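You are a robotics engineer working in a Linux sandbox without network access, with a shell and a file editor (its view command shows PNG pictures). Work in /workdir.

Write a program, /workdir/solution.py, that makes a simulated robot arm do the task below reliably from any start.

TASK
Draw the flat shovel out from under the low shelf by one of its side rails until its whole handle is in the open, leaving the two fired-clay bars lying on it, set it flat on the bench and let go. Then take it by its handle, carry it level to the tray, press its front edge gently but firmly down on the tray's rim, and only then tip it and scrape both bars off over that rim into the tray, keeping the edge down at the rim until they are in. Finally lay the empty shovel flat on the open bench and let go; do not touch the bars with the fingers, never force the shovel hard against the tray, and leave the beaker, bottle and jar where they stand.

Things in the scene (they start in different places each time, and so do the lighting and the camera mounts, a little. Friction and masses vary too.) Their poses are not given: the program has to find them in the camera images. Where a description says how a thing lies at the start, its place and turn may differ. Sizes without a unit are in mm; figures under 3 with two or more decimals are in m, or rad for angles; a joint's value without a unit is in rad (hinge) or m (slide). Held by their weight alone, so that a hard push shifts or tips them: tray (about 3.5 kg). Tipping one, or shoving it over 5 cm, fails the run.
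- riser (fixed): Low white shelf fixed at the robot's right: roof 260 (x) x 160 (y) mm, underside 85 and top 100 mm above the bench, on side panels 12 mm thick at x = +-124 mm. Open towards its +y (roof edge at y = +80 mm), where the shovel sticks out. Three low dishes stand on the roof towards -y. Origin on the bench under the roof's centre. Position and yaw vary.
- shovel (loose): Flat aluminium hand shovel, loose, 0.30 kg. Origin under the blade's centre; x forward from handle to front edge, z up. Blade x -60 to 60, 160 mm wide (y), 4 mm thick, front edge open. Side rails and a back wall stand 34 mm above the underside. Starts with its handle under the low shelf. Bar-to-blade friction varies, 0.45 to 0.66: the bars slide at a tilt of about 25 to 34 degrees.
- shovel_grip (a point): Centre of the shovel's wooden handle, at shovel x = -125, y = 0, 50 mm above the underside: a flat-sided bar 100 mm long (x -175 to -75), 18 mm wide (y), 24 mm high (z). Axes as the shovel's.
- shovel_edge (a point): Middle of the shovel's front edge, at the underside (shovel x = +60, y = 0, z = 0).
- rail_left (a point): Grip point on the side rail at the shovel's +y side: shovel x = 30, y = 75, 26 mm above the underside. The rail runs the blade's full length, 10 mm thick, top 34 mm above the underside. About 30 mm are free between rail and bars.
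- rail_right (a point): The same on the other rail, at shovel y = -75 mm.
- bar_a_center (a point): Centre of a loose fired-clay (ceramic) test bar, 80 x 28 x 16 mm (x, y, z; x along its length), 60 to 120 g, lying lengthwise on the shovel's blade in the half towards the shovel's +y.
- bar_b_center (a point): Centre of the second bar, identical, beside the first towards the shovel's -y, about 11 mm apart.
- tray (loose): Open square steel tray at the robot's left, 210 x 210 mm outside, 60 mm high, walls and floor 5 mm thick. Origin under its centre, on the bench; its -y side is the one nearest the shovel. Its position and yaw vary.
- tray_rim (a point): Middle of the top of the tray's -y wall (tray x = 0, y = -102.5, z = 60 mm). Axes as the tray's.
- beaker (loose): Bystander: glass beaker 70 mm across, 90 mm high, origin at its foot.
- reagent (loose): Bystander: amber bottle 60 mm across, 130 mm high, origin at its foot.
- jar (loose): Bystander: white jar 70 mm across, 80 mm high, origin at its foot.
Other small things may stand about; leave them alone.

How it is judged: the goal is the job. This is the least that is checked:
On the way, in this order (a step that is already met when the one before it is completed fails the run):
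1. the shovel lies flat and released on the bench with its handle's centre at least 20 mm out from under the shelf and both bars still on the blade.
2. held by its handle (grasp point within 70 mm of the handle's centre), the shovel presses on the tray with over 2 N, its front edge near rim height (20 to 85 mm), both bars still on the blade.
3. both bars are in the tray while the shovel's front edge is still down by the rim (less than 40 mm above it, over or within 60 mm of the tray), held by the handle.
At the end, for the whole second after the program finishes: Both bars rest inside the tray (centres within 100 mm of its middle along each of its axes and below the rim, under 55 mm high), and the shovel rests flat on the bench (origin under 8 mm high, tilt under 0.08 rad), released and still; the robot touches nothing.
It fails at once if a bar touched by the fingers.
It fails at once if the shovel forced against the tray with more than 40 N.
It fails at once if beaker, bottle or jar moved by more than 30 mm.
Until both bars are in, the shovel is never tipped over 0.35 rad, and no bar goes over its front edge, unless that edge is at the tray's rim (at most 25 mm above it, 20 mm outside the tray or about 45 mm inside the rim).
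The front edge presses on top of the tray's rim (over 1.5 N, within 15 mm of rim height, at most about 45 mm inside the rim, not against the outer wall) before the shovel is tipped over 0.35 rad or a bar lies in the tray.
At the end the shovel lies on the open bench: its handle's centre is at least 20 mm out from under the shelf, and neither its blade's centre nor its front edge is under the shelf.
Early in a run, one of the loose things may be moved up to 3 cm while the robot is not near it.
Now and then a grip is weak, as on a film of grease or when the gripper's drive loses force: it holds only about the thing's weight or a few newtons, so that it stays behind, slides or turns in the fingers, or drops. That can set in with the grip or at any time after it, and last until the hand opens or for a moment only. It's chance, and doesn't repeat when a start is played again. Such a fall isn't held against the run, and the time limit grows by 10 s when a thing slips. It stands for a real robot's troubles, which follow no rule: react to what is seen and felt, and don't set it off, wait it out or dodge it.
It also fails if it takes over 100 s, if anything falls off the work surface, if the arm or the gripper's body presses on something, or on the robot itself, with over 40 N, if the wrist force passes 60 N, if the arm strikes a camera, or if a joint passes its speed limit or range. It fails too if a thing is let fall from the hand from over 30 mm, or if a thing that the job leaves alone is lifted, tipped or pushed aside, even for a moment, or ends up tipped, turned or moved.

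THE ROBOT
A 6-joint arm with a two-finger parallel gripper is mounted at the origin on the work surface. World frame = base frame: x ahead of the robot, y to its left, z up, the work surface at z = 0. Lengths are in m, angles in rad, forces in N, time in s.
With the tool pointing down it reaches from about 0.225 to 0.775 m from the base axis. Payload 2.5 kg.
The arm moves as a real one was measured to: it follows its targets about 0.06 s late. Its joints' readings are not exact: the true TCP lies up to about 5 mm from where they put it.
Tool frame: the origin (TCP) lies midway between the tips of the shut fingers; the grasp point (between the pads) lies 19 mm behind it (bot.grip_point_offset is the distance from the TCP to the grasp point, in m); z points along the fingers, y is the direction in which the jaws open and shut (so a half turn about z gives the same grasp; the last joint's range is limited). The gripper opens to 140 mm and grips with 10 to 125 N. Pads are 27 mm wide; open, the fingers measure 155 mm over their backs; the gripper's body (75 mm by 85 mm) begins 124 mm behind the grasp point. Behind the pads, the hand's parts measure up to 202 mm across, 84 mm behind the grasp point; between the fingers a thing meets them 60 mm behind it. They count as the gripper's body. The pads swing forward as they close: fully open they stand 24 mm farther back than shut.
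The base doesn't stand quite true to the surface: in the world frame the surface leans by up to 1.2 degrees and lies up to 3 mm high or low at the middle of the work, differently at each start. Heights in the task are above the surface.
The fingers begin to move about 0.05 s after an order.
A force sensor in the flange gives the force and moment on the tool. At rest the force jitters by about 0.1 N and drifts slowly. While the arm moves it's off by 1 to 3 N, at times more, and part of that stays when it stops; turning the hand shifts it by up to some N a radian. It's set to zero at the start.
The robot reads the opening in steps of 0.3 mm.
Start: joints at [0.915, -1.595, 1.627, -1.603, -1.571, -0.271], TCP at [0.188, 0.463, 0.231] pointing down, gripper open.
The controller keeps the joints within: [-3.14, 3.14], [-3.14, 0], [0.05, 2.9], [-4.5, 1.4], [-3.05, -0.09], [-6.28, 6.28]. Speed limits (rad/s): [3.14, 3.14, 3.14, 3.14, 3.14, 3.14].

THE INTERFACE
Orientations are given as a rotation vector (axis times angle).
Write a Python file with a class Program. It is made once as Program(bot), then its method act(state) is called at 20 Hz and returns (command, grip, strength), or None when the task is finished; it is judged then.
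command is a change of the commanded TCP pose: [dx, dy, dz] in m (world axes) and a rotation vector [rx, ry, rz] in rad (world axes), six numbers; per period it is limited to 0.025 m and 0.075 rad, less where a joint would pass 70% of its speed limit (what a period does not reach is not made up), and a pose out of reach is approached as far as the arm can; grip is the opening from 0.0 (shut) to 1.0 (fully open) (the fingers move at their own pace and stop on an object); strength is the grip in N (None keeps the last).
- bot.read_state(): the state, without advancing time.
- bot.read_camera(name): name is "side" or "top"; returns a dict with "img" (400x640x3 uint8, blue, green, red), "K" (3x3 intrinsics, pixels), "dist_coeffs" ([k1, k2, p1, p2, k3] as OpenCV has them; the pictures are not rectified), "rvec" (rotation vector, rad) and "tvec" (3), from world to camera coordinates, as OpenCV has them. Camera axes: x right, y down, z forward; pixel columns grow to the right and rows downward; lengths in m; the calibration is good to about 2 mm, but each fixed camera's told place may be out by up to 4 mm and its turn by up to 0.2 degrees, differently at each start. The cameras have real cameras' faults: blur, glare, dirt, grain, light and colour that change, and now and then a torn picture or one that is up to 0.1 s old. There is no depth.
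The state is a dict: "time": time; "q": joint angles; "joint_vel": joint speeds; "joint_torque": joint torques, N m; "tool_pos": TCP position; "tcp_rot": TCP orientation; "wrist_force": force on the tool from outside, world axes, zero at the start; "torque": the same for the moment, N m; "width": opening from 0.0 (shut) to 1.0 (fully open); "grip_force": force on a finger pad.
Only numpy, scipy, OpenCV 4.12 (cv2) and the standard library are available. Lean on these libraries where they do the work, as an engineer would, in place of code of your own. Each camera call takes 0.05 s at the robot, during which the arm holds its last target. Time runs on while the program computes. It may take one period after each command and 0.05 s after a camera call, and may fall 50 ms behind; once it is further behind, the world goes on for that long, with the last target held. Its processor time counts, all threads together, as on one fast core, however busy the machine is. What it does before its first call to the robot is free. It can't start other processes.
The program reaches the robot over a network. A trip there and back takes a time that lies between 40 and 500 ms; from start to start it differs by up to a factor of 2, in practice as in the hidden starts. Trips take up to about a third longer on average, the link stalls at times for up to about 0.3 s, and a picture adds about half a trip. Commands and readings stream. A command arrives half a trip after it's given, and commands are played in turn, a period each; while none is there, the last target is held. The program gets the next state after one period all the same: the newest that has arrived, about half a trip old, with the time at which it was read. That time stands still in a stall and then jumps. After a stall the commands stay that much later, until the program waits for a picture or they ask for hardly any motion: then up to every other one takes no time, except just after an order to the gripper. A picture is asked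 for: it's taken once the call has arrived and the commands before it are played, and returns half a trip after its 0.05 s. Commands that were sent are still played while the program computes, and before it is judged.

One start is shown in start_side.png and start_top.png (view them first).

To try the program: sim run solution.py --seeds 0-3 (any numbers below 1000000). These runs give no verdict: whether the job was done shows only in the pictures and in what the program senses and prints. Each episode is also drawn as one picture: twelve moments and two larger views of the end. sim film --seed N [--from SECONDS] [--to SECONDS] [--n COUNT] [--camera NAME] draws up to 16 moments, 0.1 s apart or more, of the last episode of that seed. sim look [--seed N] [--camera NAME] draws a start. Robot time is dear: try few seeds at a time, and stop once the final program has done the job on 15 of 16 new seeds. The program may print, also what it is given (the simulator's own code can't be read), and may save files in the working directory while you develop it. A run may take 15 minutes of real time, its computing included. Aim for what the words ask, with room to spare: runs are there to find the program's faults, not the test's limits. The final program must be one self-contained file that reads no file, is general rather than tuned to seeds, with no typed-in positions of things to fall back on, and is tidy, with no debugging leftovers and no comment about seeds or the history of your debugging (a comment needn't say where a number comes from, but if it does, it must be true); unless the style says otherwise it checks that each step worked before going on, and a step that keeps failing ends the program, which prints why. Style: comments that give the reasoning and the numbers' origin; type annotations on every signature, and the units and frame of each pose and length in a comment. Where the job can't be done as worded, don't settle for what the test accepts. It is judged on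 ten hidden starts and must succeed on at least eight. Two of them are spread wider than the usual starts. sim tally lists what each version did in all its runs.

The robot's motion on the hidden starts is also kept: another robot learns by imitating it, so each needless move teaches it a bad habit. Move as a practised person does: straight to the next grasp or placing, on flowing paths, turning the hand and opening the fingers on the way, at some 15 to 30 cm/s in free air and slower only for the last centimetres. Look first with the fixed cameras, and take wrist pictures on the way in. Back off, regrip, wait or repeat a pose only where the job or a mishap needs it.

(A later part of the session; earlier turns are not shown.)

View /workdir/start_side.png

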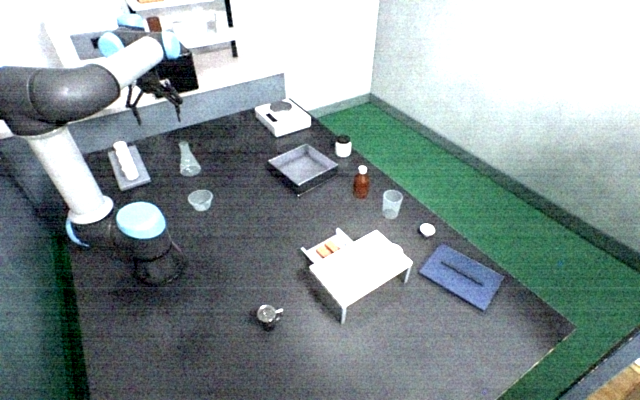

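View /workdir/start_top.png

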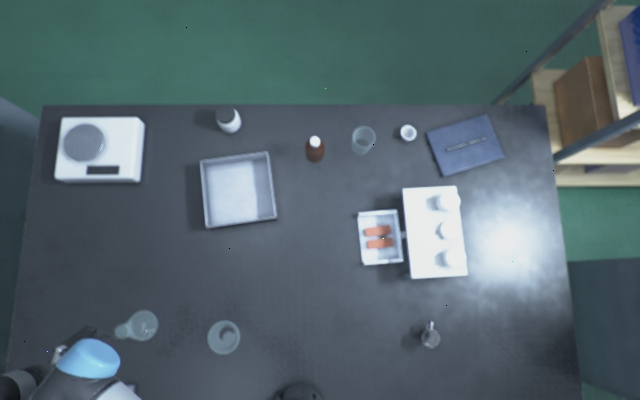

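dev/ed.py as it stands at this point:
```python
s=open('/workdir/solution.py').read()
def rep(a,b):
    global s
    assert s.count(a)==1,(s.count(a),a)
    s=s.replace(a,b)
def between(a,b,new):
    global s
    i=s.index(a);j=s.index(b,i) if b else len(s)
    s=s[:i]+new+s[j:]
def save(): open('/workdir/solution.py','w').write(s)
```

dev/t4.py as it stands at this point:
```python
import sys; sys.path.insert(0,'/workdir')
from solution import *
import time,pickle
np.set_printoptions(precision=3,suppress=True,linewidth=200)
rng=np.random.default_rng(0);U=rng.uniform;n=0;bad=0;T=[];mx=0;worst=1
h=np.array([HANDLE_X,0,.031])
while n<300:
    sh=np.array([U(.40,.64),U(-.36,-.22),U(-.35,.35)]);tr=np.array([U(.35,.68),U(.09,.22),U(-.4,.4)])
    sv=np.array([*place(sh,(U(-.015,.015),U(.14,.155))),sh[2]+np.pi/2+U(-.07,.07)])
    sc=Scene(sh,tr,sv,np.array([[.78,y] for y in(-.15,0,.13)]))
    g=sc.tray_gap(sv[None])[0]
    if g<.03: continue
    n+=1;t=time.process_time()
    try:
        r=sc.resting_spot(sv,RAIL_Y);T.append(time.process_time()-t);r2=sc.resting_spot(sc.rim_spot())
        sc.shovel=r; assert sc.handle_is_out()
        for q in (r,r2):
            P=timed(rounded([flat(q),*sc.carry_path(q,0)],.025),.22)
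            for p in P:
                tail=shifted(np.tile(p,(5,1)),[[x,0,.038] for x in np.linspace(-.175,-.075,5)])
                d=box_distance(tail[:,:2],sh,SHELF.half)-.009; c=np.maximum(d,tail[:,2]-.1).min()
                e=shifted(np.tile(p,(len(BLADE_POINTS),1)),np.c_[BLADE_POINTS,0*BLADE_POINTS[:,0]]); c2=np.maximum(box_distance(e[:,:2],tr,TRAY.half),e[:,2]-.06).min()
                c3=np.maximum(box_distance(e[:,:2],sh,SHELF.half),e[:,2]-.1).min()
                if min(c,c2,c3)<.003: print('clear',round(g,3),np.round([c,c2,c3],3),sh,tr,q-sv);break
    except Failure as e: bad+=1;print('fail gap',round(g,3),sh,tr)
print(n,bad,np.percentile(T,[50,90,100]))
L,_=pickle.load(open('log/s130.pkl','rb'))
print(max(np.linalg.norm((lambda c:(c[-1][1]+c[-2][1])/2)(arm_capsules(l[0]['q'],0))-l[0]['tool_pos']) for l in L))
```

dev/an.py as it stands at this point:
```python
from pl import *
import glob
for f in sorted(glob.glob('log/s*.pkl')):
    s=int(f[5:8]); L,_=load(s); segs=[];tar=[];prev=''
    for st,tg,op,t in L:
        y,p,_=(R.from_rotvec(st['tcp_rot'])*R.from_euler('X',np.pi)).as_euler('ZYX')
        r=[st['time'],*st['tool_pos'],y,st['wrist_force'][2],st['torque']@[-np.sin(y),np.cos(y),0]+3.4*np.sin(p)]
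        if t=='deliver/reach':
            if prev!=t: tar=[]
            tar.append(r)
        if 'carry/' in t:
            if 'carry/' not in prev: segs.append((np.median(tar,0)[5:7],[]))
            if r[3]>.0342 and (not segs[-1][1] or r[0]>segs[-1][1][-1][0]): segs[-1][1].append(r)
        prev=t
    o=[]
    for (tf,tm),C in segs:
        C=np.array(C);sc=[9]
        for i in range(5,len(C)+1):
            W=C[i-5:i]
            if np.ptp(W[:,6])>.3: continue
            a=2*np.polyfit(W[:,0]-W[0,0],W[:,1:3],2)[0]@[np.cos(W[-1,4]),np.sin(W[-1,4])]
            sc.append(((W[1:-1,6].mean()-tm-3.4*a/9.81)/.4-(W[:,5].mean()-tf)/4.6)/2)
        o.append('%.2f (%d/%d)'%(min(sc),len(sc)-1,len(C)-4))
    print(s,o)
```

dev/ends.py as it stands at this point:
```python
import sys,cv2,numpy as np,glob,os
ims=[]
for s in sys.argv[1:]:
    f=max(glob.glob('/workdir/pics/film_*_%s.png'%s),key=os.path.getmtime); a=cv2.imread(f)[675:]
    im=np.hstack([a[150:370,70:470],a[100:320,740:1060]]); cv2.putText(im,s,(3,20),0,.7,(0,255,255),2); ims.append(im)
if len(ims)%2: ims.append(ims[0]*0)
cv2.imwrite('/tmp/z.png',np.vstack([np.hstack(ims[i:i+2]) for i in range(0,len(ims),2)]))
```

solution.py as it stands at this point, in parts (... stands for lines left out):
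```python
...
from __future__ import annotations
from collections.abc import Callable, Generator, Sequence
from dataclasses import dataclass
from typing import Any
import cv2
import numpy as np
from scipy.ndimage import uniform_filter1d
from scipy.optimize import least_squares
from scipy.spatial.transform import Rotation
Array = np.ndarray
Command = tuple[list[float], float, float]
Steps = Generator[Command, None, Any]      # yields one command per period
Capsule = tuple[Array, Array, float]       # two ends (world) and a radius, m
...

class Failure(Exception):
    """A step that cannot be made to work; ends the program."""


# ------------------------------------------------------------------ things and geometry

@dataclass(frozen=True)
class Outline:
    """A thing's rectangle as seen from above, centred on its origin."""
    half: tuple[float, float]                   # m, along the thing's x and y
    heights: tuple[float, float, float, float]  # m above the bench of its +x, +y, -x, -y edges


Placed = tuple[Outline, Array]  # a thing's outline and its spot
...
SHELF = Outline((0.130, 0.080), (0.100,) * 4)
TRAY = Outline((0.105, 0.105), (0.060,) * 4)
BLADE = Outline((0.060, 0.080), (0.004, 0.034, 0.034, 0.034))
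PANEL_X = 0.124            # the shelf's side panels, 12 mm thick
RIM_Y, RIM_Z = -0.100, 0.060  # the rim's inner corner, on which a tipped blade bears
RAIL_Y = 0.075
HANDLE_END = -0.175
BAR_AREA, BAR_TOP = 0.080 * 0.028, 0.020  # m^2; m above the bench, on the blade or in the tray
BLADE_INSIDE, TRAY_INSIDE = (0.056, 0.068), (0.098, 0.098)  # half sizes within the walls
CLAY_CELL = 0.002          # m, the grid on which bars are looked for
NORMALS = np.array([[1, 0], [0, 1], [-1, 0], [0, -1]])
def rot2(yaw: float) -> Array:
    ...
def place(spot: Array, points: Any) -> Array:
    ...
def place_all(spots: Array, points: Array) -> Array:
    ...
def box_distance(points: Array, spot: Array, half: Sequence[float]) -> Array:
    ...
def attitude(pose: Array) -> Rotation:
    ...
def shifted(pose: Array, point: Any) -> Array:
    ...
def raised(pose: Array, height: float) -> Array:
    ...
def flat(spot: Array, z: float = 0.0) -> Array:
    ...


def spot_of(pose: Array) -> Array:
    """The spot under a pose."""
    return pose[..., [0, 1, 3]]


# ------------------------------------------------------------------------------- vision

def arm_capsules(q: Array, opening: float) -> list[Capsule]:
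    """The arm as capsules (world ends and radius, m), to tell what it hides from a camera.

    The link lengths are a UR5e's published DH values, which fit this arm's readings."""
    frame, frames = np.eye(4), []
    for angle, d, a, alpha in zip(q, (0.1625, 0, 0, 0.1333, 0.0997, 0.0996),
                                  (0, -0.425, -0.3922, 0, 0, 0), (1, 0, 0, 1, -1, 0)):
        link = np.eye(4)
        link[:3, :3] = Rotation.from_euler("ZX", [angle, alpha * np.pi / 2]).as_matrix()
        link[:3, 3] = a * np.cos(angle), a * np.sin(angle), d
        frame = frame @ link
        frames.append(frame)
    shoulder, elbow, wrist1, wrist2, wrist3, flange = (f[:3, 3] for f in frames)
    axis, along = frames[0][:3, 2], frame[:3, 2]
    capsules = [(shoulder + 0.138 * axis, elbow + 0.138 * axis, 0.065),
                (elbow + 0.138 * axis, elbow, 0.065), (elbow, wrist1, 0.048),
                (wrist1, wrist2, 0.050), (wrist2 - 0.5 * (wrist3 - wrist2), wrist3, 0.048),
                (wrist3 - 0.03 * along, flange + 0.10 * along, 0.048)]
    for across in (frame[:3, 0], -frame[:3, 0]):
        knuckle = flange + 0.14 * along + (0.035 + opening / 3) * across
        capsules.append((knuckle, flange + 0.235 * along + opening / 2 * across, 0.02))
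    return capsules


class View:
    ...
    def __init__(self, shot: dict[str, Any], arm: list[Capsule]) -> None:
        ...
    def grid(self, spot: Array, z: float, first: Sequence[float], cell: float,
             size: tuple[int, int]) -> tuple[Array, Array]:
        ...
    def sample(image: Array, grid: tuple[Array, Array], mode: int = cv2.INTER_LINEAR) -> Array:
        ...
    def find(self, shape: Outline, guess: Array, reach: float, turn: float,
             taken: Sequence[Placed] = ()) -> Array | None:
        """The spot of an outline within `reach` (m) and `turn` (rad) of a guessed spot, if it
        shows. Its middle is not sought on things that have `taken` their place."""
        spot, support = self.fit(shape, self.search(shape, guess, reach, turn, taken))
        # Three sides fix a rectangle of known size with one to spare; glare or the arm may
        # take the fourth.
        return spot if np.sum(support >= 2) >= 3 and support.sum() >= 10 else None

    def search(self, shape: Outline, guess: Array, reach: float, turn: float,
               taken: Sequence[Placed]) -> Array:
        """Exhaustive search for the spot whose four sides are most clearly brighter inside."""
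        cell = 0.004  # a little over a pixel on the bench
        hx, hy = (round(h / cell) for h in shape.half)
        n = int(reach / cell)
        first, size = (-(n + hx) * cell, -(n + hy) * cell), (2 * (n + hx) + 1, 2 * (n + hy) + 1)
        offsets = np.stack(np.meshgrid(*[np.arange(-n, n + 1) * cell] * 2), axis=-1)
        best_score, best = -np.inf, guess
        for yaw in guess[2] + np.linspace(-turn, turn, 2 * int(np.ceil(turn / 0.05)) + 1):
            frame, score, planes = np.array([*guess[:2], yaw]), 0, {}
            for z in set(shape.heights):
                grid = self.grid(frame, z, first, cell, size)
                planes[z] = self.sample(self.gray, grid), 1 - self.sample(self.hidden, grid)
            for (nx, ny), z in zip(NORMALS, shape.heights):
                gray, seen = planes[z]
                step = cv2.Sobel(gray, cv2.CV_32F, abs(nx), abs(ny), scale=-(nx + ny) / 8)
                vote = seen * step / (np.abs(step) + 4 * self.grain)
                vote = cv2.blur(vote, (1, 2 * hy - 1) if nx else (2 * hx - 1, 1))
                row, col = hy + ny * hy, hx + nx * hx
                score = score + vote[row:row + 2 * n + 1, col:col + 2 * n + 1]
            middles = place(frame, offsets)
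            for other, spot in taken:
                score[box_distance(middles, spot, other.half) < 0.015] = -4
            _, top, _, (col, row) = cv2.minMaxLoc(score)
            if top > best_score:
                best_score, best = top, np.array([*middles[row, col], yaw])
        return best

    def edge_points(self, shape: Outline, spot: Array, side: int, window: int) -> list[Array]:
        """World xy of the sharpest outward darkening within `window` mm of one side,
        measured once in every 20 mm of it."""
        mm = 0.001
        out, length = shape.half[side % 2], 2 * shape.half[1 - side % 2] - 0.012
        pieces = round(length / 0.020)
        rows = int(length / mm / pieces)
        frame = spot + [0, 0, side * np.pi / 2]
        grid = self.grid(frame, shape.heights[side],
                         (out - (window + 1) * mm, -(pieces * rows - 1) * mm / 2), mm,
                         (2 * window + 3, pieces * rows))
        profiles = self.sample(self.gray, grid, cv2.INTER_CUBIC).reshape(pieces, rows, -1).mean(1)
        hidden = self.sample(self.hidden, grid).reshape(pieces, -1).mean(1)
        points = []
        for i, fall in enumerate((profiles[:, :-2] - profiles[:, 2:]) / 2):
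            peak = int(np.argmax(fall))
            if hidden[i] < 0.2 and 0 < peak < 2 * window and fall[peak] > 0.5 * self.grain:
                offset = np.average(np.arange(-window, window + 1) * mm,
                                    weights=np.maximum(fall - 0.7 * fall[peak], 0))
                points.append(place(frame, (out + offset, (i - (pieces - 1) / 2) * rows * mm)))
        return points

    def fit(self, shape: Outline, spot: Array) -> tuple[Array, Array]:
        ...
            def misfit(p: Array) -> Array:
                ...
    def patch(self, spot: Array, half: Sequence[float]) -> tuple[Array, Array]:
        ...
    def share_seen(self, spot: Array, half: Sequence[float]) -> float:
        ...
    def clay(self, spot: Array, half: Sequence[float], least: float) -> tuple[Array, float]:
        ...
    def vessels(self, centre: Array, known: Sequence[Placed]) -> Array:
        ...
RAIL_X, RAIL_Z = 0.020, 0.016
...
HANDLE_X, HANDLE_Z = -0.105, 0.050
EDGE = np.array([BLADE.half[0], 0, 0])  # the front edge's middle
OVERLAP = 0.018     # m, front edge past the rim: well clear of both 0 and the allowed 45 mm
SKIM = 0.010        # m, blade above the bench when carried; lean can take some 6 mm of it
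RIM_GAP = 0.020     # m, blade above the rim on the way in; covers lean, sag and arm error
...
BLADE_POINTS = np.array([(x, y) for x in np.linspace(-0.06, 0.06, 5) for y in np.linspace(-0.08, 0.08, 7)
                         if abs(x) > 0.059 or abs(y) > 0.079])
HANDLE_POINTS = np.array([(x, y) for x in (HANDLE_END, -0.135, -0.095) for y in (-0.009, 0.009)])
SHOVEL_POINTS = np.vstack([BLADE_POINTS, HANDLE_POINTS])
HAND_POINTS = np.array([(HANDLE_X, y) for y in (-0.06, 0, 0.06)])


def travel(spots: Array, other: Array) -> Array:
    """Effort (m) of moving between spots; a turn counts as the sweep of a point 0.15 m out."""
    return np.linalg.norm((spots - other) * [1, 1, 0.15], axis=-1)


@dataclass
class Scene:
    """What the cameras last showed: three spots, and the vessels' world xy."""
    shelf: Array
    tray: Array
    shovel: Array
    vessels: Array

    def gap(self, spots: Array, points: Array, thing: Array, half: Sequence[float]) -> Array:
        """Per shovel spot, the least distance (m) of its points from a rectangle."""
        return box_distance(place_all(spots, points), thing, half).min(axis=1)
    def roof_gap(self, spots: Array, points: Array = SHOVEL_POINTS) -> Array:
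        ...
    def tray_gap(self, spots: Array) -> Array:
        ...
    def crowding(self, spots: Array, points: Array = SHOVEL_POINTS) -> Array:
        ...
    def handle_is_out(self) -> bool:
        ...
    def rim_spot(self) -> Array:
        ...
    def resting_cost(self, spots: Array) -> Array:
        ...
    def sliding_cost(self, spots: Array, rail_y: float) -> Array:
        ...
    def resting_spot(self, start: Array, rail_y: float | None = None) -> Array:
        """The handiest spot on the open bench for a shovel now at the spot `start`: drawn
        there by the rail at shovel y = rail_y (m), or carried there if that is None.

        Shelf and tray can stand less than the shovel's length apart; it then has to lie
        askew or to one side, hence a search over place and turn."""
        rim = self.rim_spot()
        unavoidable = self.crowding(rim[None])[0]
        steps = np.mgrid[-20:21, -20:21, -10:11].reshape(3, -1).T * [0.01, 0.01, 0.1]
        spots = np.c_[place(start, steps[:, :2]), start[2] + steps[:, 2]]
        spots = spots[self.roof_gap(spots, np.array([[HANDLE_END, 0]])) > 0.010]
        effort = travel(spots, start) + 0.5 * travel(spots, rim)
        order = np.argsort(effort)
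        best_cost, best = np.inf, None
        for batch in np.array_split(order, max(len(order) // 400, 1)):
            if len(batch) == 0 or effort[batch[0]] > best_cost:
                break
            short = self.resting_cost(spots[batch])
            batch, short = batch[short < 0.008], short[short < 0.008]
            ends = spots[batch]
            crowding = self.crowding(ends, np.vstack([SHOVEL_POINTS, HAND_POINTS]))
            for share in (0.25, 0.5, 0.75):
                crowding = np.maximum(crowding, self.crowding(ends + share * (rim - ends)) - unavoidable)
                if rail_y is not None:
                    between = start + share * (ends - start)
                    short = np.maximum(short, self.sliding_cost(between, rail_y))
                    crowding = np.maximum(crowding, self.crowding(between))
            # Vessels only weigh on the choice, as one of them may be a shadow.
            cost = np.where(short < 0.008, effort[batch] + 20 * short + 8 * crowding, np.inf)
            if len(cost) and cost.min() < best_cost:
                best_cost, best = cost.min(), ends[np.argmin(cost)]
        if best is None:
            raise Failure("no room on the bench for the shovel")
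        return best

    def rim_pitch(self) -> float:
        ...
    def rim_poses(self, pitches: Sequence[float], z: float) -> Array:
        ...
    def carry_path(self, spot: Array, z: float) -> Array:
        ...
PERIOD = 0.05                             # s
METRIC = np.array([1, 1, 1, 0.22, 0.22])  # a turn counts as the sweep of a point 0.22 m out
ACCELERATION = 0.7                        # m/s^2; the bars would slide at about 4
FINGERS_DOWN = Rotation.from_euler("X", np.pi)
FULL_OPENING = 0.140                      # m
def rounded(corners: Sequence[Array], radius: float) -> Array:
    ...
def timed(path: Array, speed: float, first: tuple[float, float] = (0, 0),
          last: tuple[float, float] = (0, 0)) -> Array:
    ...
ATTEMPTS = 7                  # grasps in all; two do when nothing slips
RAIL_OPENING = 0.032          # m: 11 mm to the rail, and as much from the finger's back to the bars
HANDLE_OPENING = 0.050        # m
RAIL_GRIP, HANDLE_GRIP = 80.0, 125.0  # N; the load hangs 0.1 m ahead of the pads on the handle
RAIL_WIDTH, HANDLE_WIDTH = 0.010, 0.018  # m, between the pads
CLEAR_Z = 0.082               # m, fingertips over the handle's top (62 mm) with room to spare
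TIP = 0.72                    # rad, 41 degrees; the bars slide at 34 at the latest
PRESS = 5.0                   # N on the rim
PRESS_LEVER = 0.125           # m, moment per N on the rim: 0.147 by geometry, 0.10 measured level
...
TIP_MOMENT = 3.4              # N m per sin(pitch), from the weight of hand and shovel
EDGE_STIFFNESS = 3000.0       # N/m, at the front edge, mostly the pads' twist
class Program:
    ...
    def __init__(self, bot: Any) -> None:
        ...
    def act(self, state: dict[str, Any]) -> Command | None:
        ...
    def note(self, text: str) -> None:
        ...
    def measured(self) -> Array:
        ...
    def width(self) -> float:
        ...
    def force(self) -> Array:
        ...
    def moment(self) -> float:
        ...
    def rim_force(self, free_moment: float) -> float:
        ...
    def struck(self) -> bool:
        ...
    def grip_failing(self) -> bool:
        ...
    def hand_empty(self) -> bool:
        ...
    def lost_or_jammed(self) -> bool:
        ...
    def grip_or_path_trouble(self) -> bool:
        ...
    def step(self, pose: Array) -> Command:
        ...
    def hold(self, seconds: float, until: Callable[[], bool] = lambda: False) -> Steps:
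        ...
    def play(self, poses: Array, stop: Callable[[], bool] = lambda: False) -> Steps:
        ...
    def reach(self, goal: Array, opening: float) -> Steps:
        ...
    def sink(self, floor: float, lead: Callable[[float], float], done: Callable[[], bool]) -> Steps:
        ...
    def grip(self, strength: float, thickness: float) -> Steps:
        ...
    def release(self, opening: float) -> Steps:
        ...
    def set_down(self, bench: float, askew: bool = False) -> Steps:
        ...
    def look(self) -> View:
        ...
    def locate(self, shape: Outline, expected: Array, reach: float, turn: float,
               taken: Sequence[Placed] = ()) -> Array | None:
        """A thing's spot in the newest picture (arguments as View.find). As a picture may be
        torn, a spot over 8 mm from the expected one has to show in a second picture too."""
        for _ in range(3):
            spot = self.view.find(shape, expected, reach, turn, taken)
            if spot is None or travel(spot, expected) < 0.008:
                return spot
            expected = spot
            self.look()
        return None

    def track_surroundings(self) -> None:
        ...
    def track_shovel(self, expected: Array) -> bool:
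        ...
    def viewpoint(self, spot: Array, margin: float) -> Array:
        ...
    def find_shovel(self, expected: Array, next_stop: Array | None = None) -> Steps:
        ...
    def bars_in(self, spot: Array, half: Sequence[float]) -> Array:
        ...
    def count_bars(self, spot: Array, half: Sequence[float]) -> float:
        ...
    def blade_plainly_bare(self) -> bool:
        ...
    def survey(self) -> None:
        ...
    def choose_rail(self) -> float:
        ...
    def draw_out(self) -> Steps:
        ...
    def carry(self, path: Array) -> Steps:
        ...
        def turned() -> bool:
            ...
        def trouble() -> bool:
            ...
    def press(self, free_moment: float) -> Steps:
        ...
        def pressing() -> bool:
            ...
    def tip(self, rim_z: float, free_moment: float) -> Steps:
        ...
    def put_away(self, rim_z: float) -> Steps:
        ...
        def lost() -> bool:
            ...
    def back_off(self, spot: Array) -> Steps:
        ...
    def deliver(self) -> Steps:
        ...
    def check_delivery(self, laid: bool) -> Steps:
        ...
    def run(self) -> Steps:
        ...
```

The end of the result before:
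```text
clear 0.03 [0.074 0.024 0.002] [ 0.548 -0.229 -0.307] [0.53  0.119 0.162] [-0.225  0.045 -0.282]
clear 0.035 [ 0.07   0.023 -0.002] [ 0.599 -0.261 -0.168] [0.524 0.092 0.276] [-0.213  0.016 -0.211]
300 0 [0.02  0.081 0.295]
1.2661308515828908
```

```bash
cd /workdir/dev; python3 - <<'E'
from ed import *
rep('''    frame, frames = np.eye(4), []
''','''    frame, frames = np.diag([-1.0, -1, 1, 1]), []  # the DH base faces backwards
''')
rep('''                crowding = np.maximum(crowding, self.crowding(ends + share * (rim - ends)) - unavoidable)
''','''                carried = ends + share * (rim - ends)
                short = np.maximum(short, 0.015 - self.roof_gap(carried, BLADE_POINTS))
                crowding = np.maximum(crowding, self.crowding(carried) - unavoidable)
''')
save()
E
python3 t4.py; cat > t5.py <<'E'
import sys; sys.path.insert(0,'/workdir')
from solution import *
import pickle,glob
np.set_printoptions(precision=3,suppress=True,linewidth=200)
L,_=pickle.load(open('log/s130.pkl','rb'));st=L[200][0];c=arm_capsules(st['q'],.1)
print('across',(c[-1][1]-c[-2][1])/.1,Rotation.from_rotvec(st['tcp_rot']).as_matrix()[:,1])
class B:
    grip_point_offset=.0188
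    def read_state(s): return s.S[s.k][2]
    def read_camera(s,n): return s.S[s.k][1]
ims=[]
for f in sorted(glob.glob('log/s*.pkl'))[2:]:
    L,S=pickle.load(open(f,'rb'));b=B();b.S=S;b.k=0;p=Program(b);p.survey();sc=p.scene;o=[]
    for b.k in range(1,len(S)):
        v=p.look();t=S[b.k][2]['time']
        tag=[l for l in L if l[0]['time']<t][-1]
        z=S[b.k][2]['tool_pos'][2]
        if 'grip' in tag[3]:
            o.append('T' if v.find(TRAY,sc.tray,.05,.25) is not None else 't-');continue
        if 'draw_out/release' in tag[3] or (S[b.k][2]['width']<.21 and z<.03): e=spot_of(shifted(tag[1],-np.array([RAIL_X,RAIL_Y,RAIL_Z])));k='rel'
        elif b.k==1: e=sc.shovel;k='near'
        else:
            o.append('bars%.1f'%p.count_bars(v.find(TRAY,sc.tray,.05,.25) if v.find(TRAY,sc.tray,.05,.25) is not None else sc.tray,TRAY_INSIDE));continue
        r=v.find(BLADE,e,.14,.6,[(SHELF,sc.shelf),(TRAY,sc.tray)])
        o.append(k+(' NONE' if r is None else ' %.0f,%.0f,%.0f %s'%(*((r-e)[:2]@rot2(e[2])*1e3),(r-e)[2]*1e3,v.fit(BLADE,r)[1])))
        if k=='rel' and len(ims)<12:
            im=v.img.copy();cv2.drawContours(im,cv2.findContours(v.hidden.astype(np.uint8),0,1)[0],-1,(0,0,255));ims.append(cv2.resize(im[130:350,220:460],None,fx=1.6,fy=1.6))
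    print(f[5:8],o)
cv2.imwrite('/tmp/z.png',np.vstack([np.hstack(ims[i:i+4]) for i in range(0,12,4)]))
E
python3 t5.py
```

View /tmp/z.png

```text
300 0 [0.023 0.102 0.297]
0.00878842837390754
across [-0.986 -0.167  0.001] [ 0.986  0.167 -0.001]
003 ['near 0,0,-1 [4 2 6 5]', 'rel -0,-1,-3 [5 0 3 5]', 'rel -0,-1,3 [5 0 3 5]', 'rel -0,-1,2 [2 1 7 5]', 'bars0.0', 'bars0.0', 'bars0.0', 'bars0.0', 'bars0.0', 'bars0.0', 'bars2.1']
004 ['near -0,0,-2 [5 3 7 5]', 'rel NONE', 'rel NONE', 'rel NONE', 'bars0.0', 'bars2.1']
005 ['near -0,0,3 [4 3 6 5]', 'T', 'T', 'rel -0,2,-4 [6 0 2 5]', 'rel -1,2,-2 [6 0 2 5]', 'rel -2,3,-1 [3 0 7 5]', 'bars0.0', 'bars1.7']
006 ['near 0,0,-0 [4 3 7 5]', 'rel -0,0,13 [7 0 3 5]', 'rel -0,-1,10 [7 0 3 5]', 'rel 1,1,7 [5 0 3 5]', 'bars0.0', 'bars2.2']
007 ['near -0,0,-1 [4 3 6 5]', 'rel NONE', 'rel NONE', 'rel -0,-1,-5 [5 0 2 5]', 'bars0.0', 'bars2.2']
008 ['near 0,-0,-5 [4 2 6 5]', 'rel -1,-3,-8 [6 0 5 5]', 'rel -1,-3,-5 [6 0 4 5]', 'rel -1,-1,1 [4 1 7 5]', 'bars0.0', 'bars2.1']
009 ['near 0,0,5 [4 3 6 5]', 'rel -2,-6,-27 [7 0 4 5]', 'rel -0,-7,3 [7 0 4 5]', 'rel 1,-6,-2 [7 0 4 5]', 'bars0.0', 'bars0.0', 'bars0.0', 'bars1.8']
010 ['near 0,0,8 [4 3 7 5]', 'rel 0,-1,-7 [7 0 3 5]', 'rel 0,-1,1 [6 0 3 5]', 'rel 0,-1,-2 [6 0 3 5]', 'bars0.0', 'bars2.2']
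011 ['near 1,-2,-6 [5 2 3 5]', 'rel 91,-117,-154 [5 2 2 2]', 'rel NONE', 'rel NONE', 'bars0.0', 'bars2.0']
013 ['near -0,1,5 [4 3 6 5]', 'rel -1,-2,-17 [7 0 2 5]', 'rel 1,-3,2 [7 0 2 5]', 'rel 1,-1,-2 [5 0 3 5]', 'bars0.0', 'bars1.7']
014 ['near 0,-0,-8 [4 2 7 5]', 'rel -1,-2,-2 [6 0 4 5]', 'rel -2,-113,35 [3 4 2 4]', 'rel -1,1,2 [3 1 7 5]', 'bars0.0', 'bars0.0', 'bars0.0', 'bars0.0', 'bars0.0']
015 ['near 0,-0,-5 [4 3 7 5]', 'rel NONE', 'rel NONE', 'rel -2,1,0 [2 0 5 5]', 'bars0.0', 'bars0.0', 'bars0.0', 'bars0.0', 'bars0.0', 'bars0.0', 'bars0.0', 'bars0.0', 'bars2.0']
016 ['near 0,-0,-3 [4 3 7 5]', 'rel -0,-1,1 [7 0 3 5]', 'rel 0,-1,2 [6 0 3 5]', 'rel 0,0,-0 [6 0 2 5]', 'bars0.0', 'bars0.0', 'bars0.0', 'bars0.0', 'bars2.0']
017 ['near 0,0,-2 [4 3 6 5]', 'rel NONE', 'rel NONE', 'rel -128,-4,-1 [7 5 6 5]', 'rel -128,-4,-1 [7 5 6 5]', 'rel NONE', 'rel -1,5,1 [2 0 6 5]', 'bars0.0', 'bars2.0']
018 ['near -0,0,-2 [4 0 7 5]', 'rel NONE', 'rel NONE', 'rel NONE', 'bars0.0', 'bars2.4']
019 ['near -0,0,3 [4 2 7 5]', 'rel -0,-1,-6 [2 1 7 5]', 'rel 1,-2,12 [2 1 7 5]', 'rel NONE', 'bars0.0', 'bars0.0', 'bars0.0', 'bars0.0', 'bars0.0', 'bars2.1']
020 ['near 1,-2,-8 [4 3 7 5]', 'rel -1,-3,12 [6 0 3 5]', 'rel -2,-2,-1 [6 0 2 5]', 'rel -2,-1,6 [2 1 7 5]', 'bars0.0', 'bars2.1']
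107 ['near -0,0,1 [4 2 7 5]', 'rel -1,-2,10 [4 0 3 5]', 'rel -2,-2,-4 [4 0 3 5]', 'rel -4,-0,9 [3 0 3 5]', 'bars0.0', 'bars2.0']
129 ['near 1,-1,-9 [4 2 7 5]', 'rel -0,0,4 [5 0 2 5]', 'rel -1,0,1 [5 0 2 5]', 'rel NONE', 'bars0.0', 'bars2.3']
130 ['near -0,0,6 [4 3 6 5]', 'rel -1,-1,-10 [6 0 2 5]', 'rel 0,-2,-7 [6 0 2 5]', 'rel -0,-1,-0 [2 0 5 5]', 'bars0.0', 'bars1.9']
131 ['near 0,0,-5 [4 3 7 5]', 'rel 0,3,16 [6 0 2 5]', 'rel -1,2,4 [6 0 2 5]', 'rel -1,3,2 [4 0 7 5]', 'bars0.0', 'bars2.2']
```

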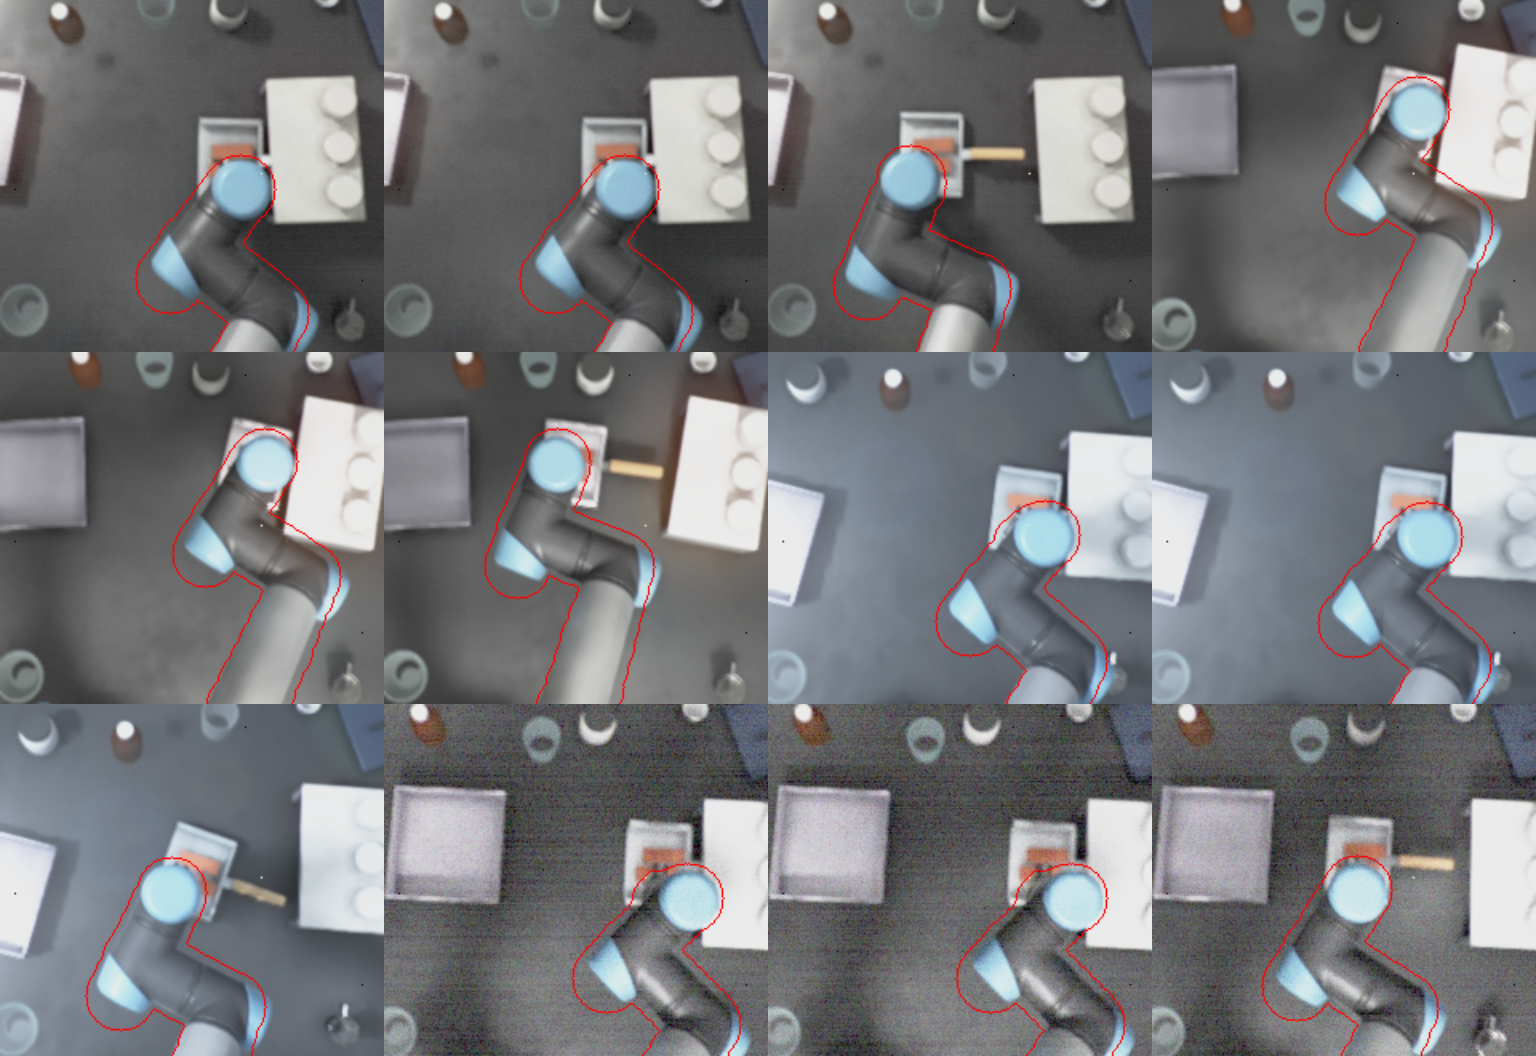

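```bash
cd /workdir/dev; python3 - <<'E'
from ed import *
between("        # Three sides fix a rectangle","    def search(self",'''        if travel(spot, guess) < AS_EXPECTED:  # two sides that meet are enough to confirm
            sure = support[::2].sum() >= 3 and support[1::2].sum() >= 3
        else:  # a surprise needs over half of the outline, which stray edges do not make up
            sure = support.sum() * PIECE > 0.5 * 4 * sum(shape.half)
        return spot if sure else None

''')
between("def travel(","@dataclass\nclass Scene","")
rep('''# ------------------------------------------------------------------------------- vision
''','''def travel(spots: Array, other: Array) -> Array:
    """Distance (m) between spots; a turn counts as the sweep of a point 0.15 m out."""
    return np.linalg.norm((spots - other) * [1, 1, 0.15], axis=-1)


# ------------------------------------------------------------------------------- vision

PIECE = 0.020        # m of an outline per measured edge point
AS_EXPECTED = 0.008  # m; the cameras' and the arm's errors explain this much of a difference

''')
rep("pieces = round(length / 0.020)","pieces = round(length / PIECE)")
rep("measured once in every 20 mm of it","measured once in every PIECE of it")
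rep("travel(spot, expected) < 0.008","travel(spot, expected) < AS_EXPECTED")
rep("torn, a spot over 8 mm from the expected one has to show in a second picture too.","torn, a spot that is not the expected one has to show in a second picture too.")
rep('''(wrist1, wrist2, 0.050), (wrist2 - 0.5 * (wrist3 - wrist2), wrist3, 0.048),
                (wrist3 - 0.03 * along, flange + 0.10 * along, 0.048)]''','''(wrist1 + 0.02 * axis, wrist2, 0.046), (wrist2 - 0.3 * (wrist3 - wrist2), wrist3, 0.044),
                (wrist3 - 0.03 * along, flange + 0.10 * along, 0.043)]''')
save()
E
python3 - <<'E'
s=open('t5.py').read()
s=s.replace("        elif b.k==1:","        elif abs(z-.031)<.003 and S[b.k][2]['width']<.2: e=spot_of(shifted(tag[1],-p.handle));k='hdl'\n        elif b.k==1:")
s=s.replace("if 'grip' in tag[3]:","if S[b.k][2]['grip_force']>0 and z<.025:")
open('t5.py','w').write(s)
E
python3 t5.py; python3 tv2.py | grep -c rep;  python3 tv2.py | grep -v rep
```

```text
across [-0.986 -0.167  0.001] [ 0.986  0.167 -0.001]
003 ['near 0,0,-0 [5 3 6 5]', 'T', 'T', 'rel -0,-1,2 [3 1 7 5]', 'hdl 0,-0,1 [7 2 1 5]', 'bars0.0', 'bars0.0', 'bars0.0', 'bars0.0', 'hdl NONE', 'bars2.1']
004 ['near -0,0,-2 [5 3 7 5]', 'T', 'T', 'rel 0,4,-2 [0 1 7 5]', 'hdl -0,-1,-1 [7 3 1 5]', 'bars2.1']
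005 ['near 0,0,1 [5 3 6 5]', 'T', 'T', 'rel -0,2,-2 [7 0 2 5]', 'T', 'rel -2,3,1 [3 0 7 5]', 'hdl 0,-1,-6 [7 4 5 5]', 'bars1.7']
006 ['near 0,0,0 [5 3 7 5]', 'T', 'T', 'rel 1,1,5 [5 0 5 5]', 'hdl -0,-0,7 [7 3 4 5]', 'bars2.2']
007 ['near 0,0,-1 [5 3 6 5]', 'T', 'T', 'rel -0,-1,-6 [5 0 3 5]', 'hdl -0,1,8 [7 3 2 5]', 'bars2.2']
008 ['near 0,-0,-5 [4 3 6 5]', 'T', 'T', 'rel -1,-1,1 [5 1 7 5]', 'hdl 0,-0,-2 [7 3 3 5]', 'bars2.1']
009 ['near 0,0,4 [5 3 6 5]', 'T', 'T', 'rel 1,-6,-2 [7 0 4 5]', 'hdl 0,-1,-3 [7 1 3 5]', 'bars0.0', 'hdl -1,0,3 [7 1 0 5]', 'bars1.8']
010 ['near 0,0,7 [5 3 7 5]', 'T', 'T', 'rel 0,-1,-1 [7 0 4 5]', 'hdl 0,-0,-7 [7 3 4 5]', 'bars2.2']
011 ['near 1,-2,-6 [5 3 3 5]', 'T', 'T', 'rel -2,5,9 [1 0 7 5]', 'hdl 0,1,-2 [7 2 1 5]', 'bars2.0']
013 ['near 0,1,2 [5 3 6 5]', 'T', 'T', 'rel 1,-2,-1 [5 0 3 5]', 'hdl 0,-1,-6 [7 4 3 5]', 'bars1.7']
014 ['near 0,-0,-7 [5 3 7 5]', 'T', 'T', 'rel -1,1,2 [3 1 7 5]', 'hdl -0,-0,3 [7 2 2 5]', 'bars0.0', 'bars0.0', 'bars0.0', 'bars0.0']
015 ['near 0,-0,-4 [5 3 7 5]', 'T', 'T', 'rel -2,1,2 [3 0 7 5]', 'hdl 0,-0,-3 [7 3 3 5]', 'bars0.0', 'bars0.0', 'bars0.0', 'hdl 0,0,-6 [6 0 0 4]', 'bars0.0', 'bars0.0', 'hdl NONE', 'bars2.0']
016 ['near 0,-0,-3 [5 3 7 5]', 'T', 'T', 'rel 0,0,-0 [6 0 3 5]', 'hdl 0,1,-4 [7 3 3 4]', 'bars0.0', 'bars0.0', 'hdl 0,-0,-3 [7 2 0 4]', 'bars2.0']
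017 ['near 0,0,-4 [5 3 6 5]', 'T', 'T', 'rel -128,-4,-1 [7 5 6 5]', 'rel -128,-4,-1 [7 5 6 5]', 'T', 'rel -1,5,4 [3 1 6 5]', 'hdl 0,-0,-9 [7 3 3 5]', 'bars2.0']
018 ['near -0,1,-4 [5 2 7 5]', 'T', 'T', 'rel -0,0,0 [1 2 7 5]', 'hdl -0,-0,0 [7 1 0 5]', 'bars2.4']
019 ['near -0,0,2 [5 2 7 5]', 'T', 'T', 'rel -1,-4,8 [1 2 7 5]', 'hdl 1,0,-4 [7 1 0 5]', 'bars0.0', 'hdl -0,-0,1 [7 1 0 5]', 'bars0.0', 'hdl -0,0,-0 [7 1 0 5]', 'bars2.1']
020 ['near 1,-2,-7 [5 3 7 5]', 'T', 'T', 'rel -2,-1,6 [2 1 7 5]', 'hdl 1,-0,-3 [7 4 3 5]', 'bars2.1']
107 ['near -0,1,2 [5 3 7 5]', 'T', 'T', 'rel -4,-0,7 [3 0 4 5]', 'hdl -1,-1,5 [7 3 0 5]', 'bars2.0']
129 ['near 1,-1,-8 [5 3 7 5]', 'T', 'T', 'rel -1,1,3 [1 1 7 5]', 'hdl -1,1,1 [7 2 0 5]', 'bars2.3']
130 ['near -0,0,3 [5 3 6 5]', 'T', 'T', 'rel -0,-1,1 [3 1 7 5]', 'hdl 1,0,-12 [7 2 2 5]', 'bars1.9']
131 ['near 0,0,-4 [5 3 7 5]', 'T', 'T', 'rel -1,3,2 [4 0 7 5]', 'hdl 0,0,2 [7 3 4 5]', 'bars2.2']
40
```

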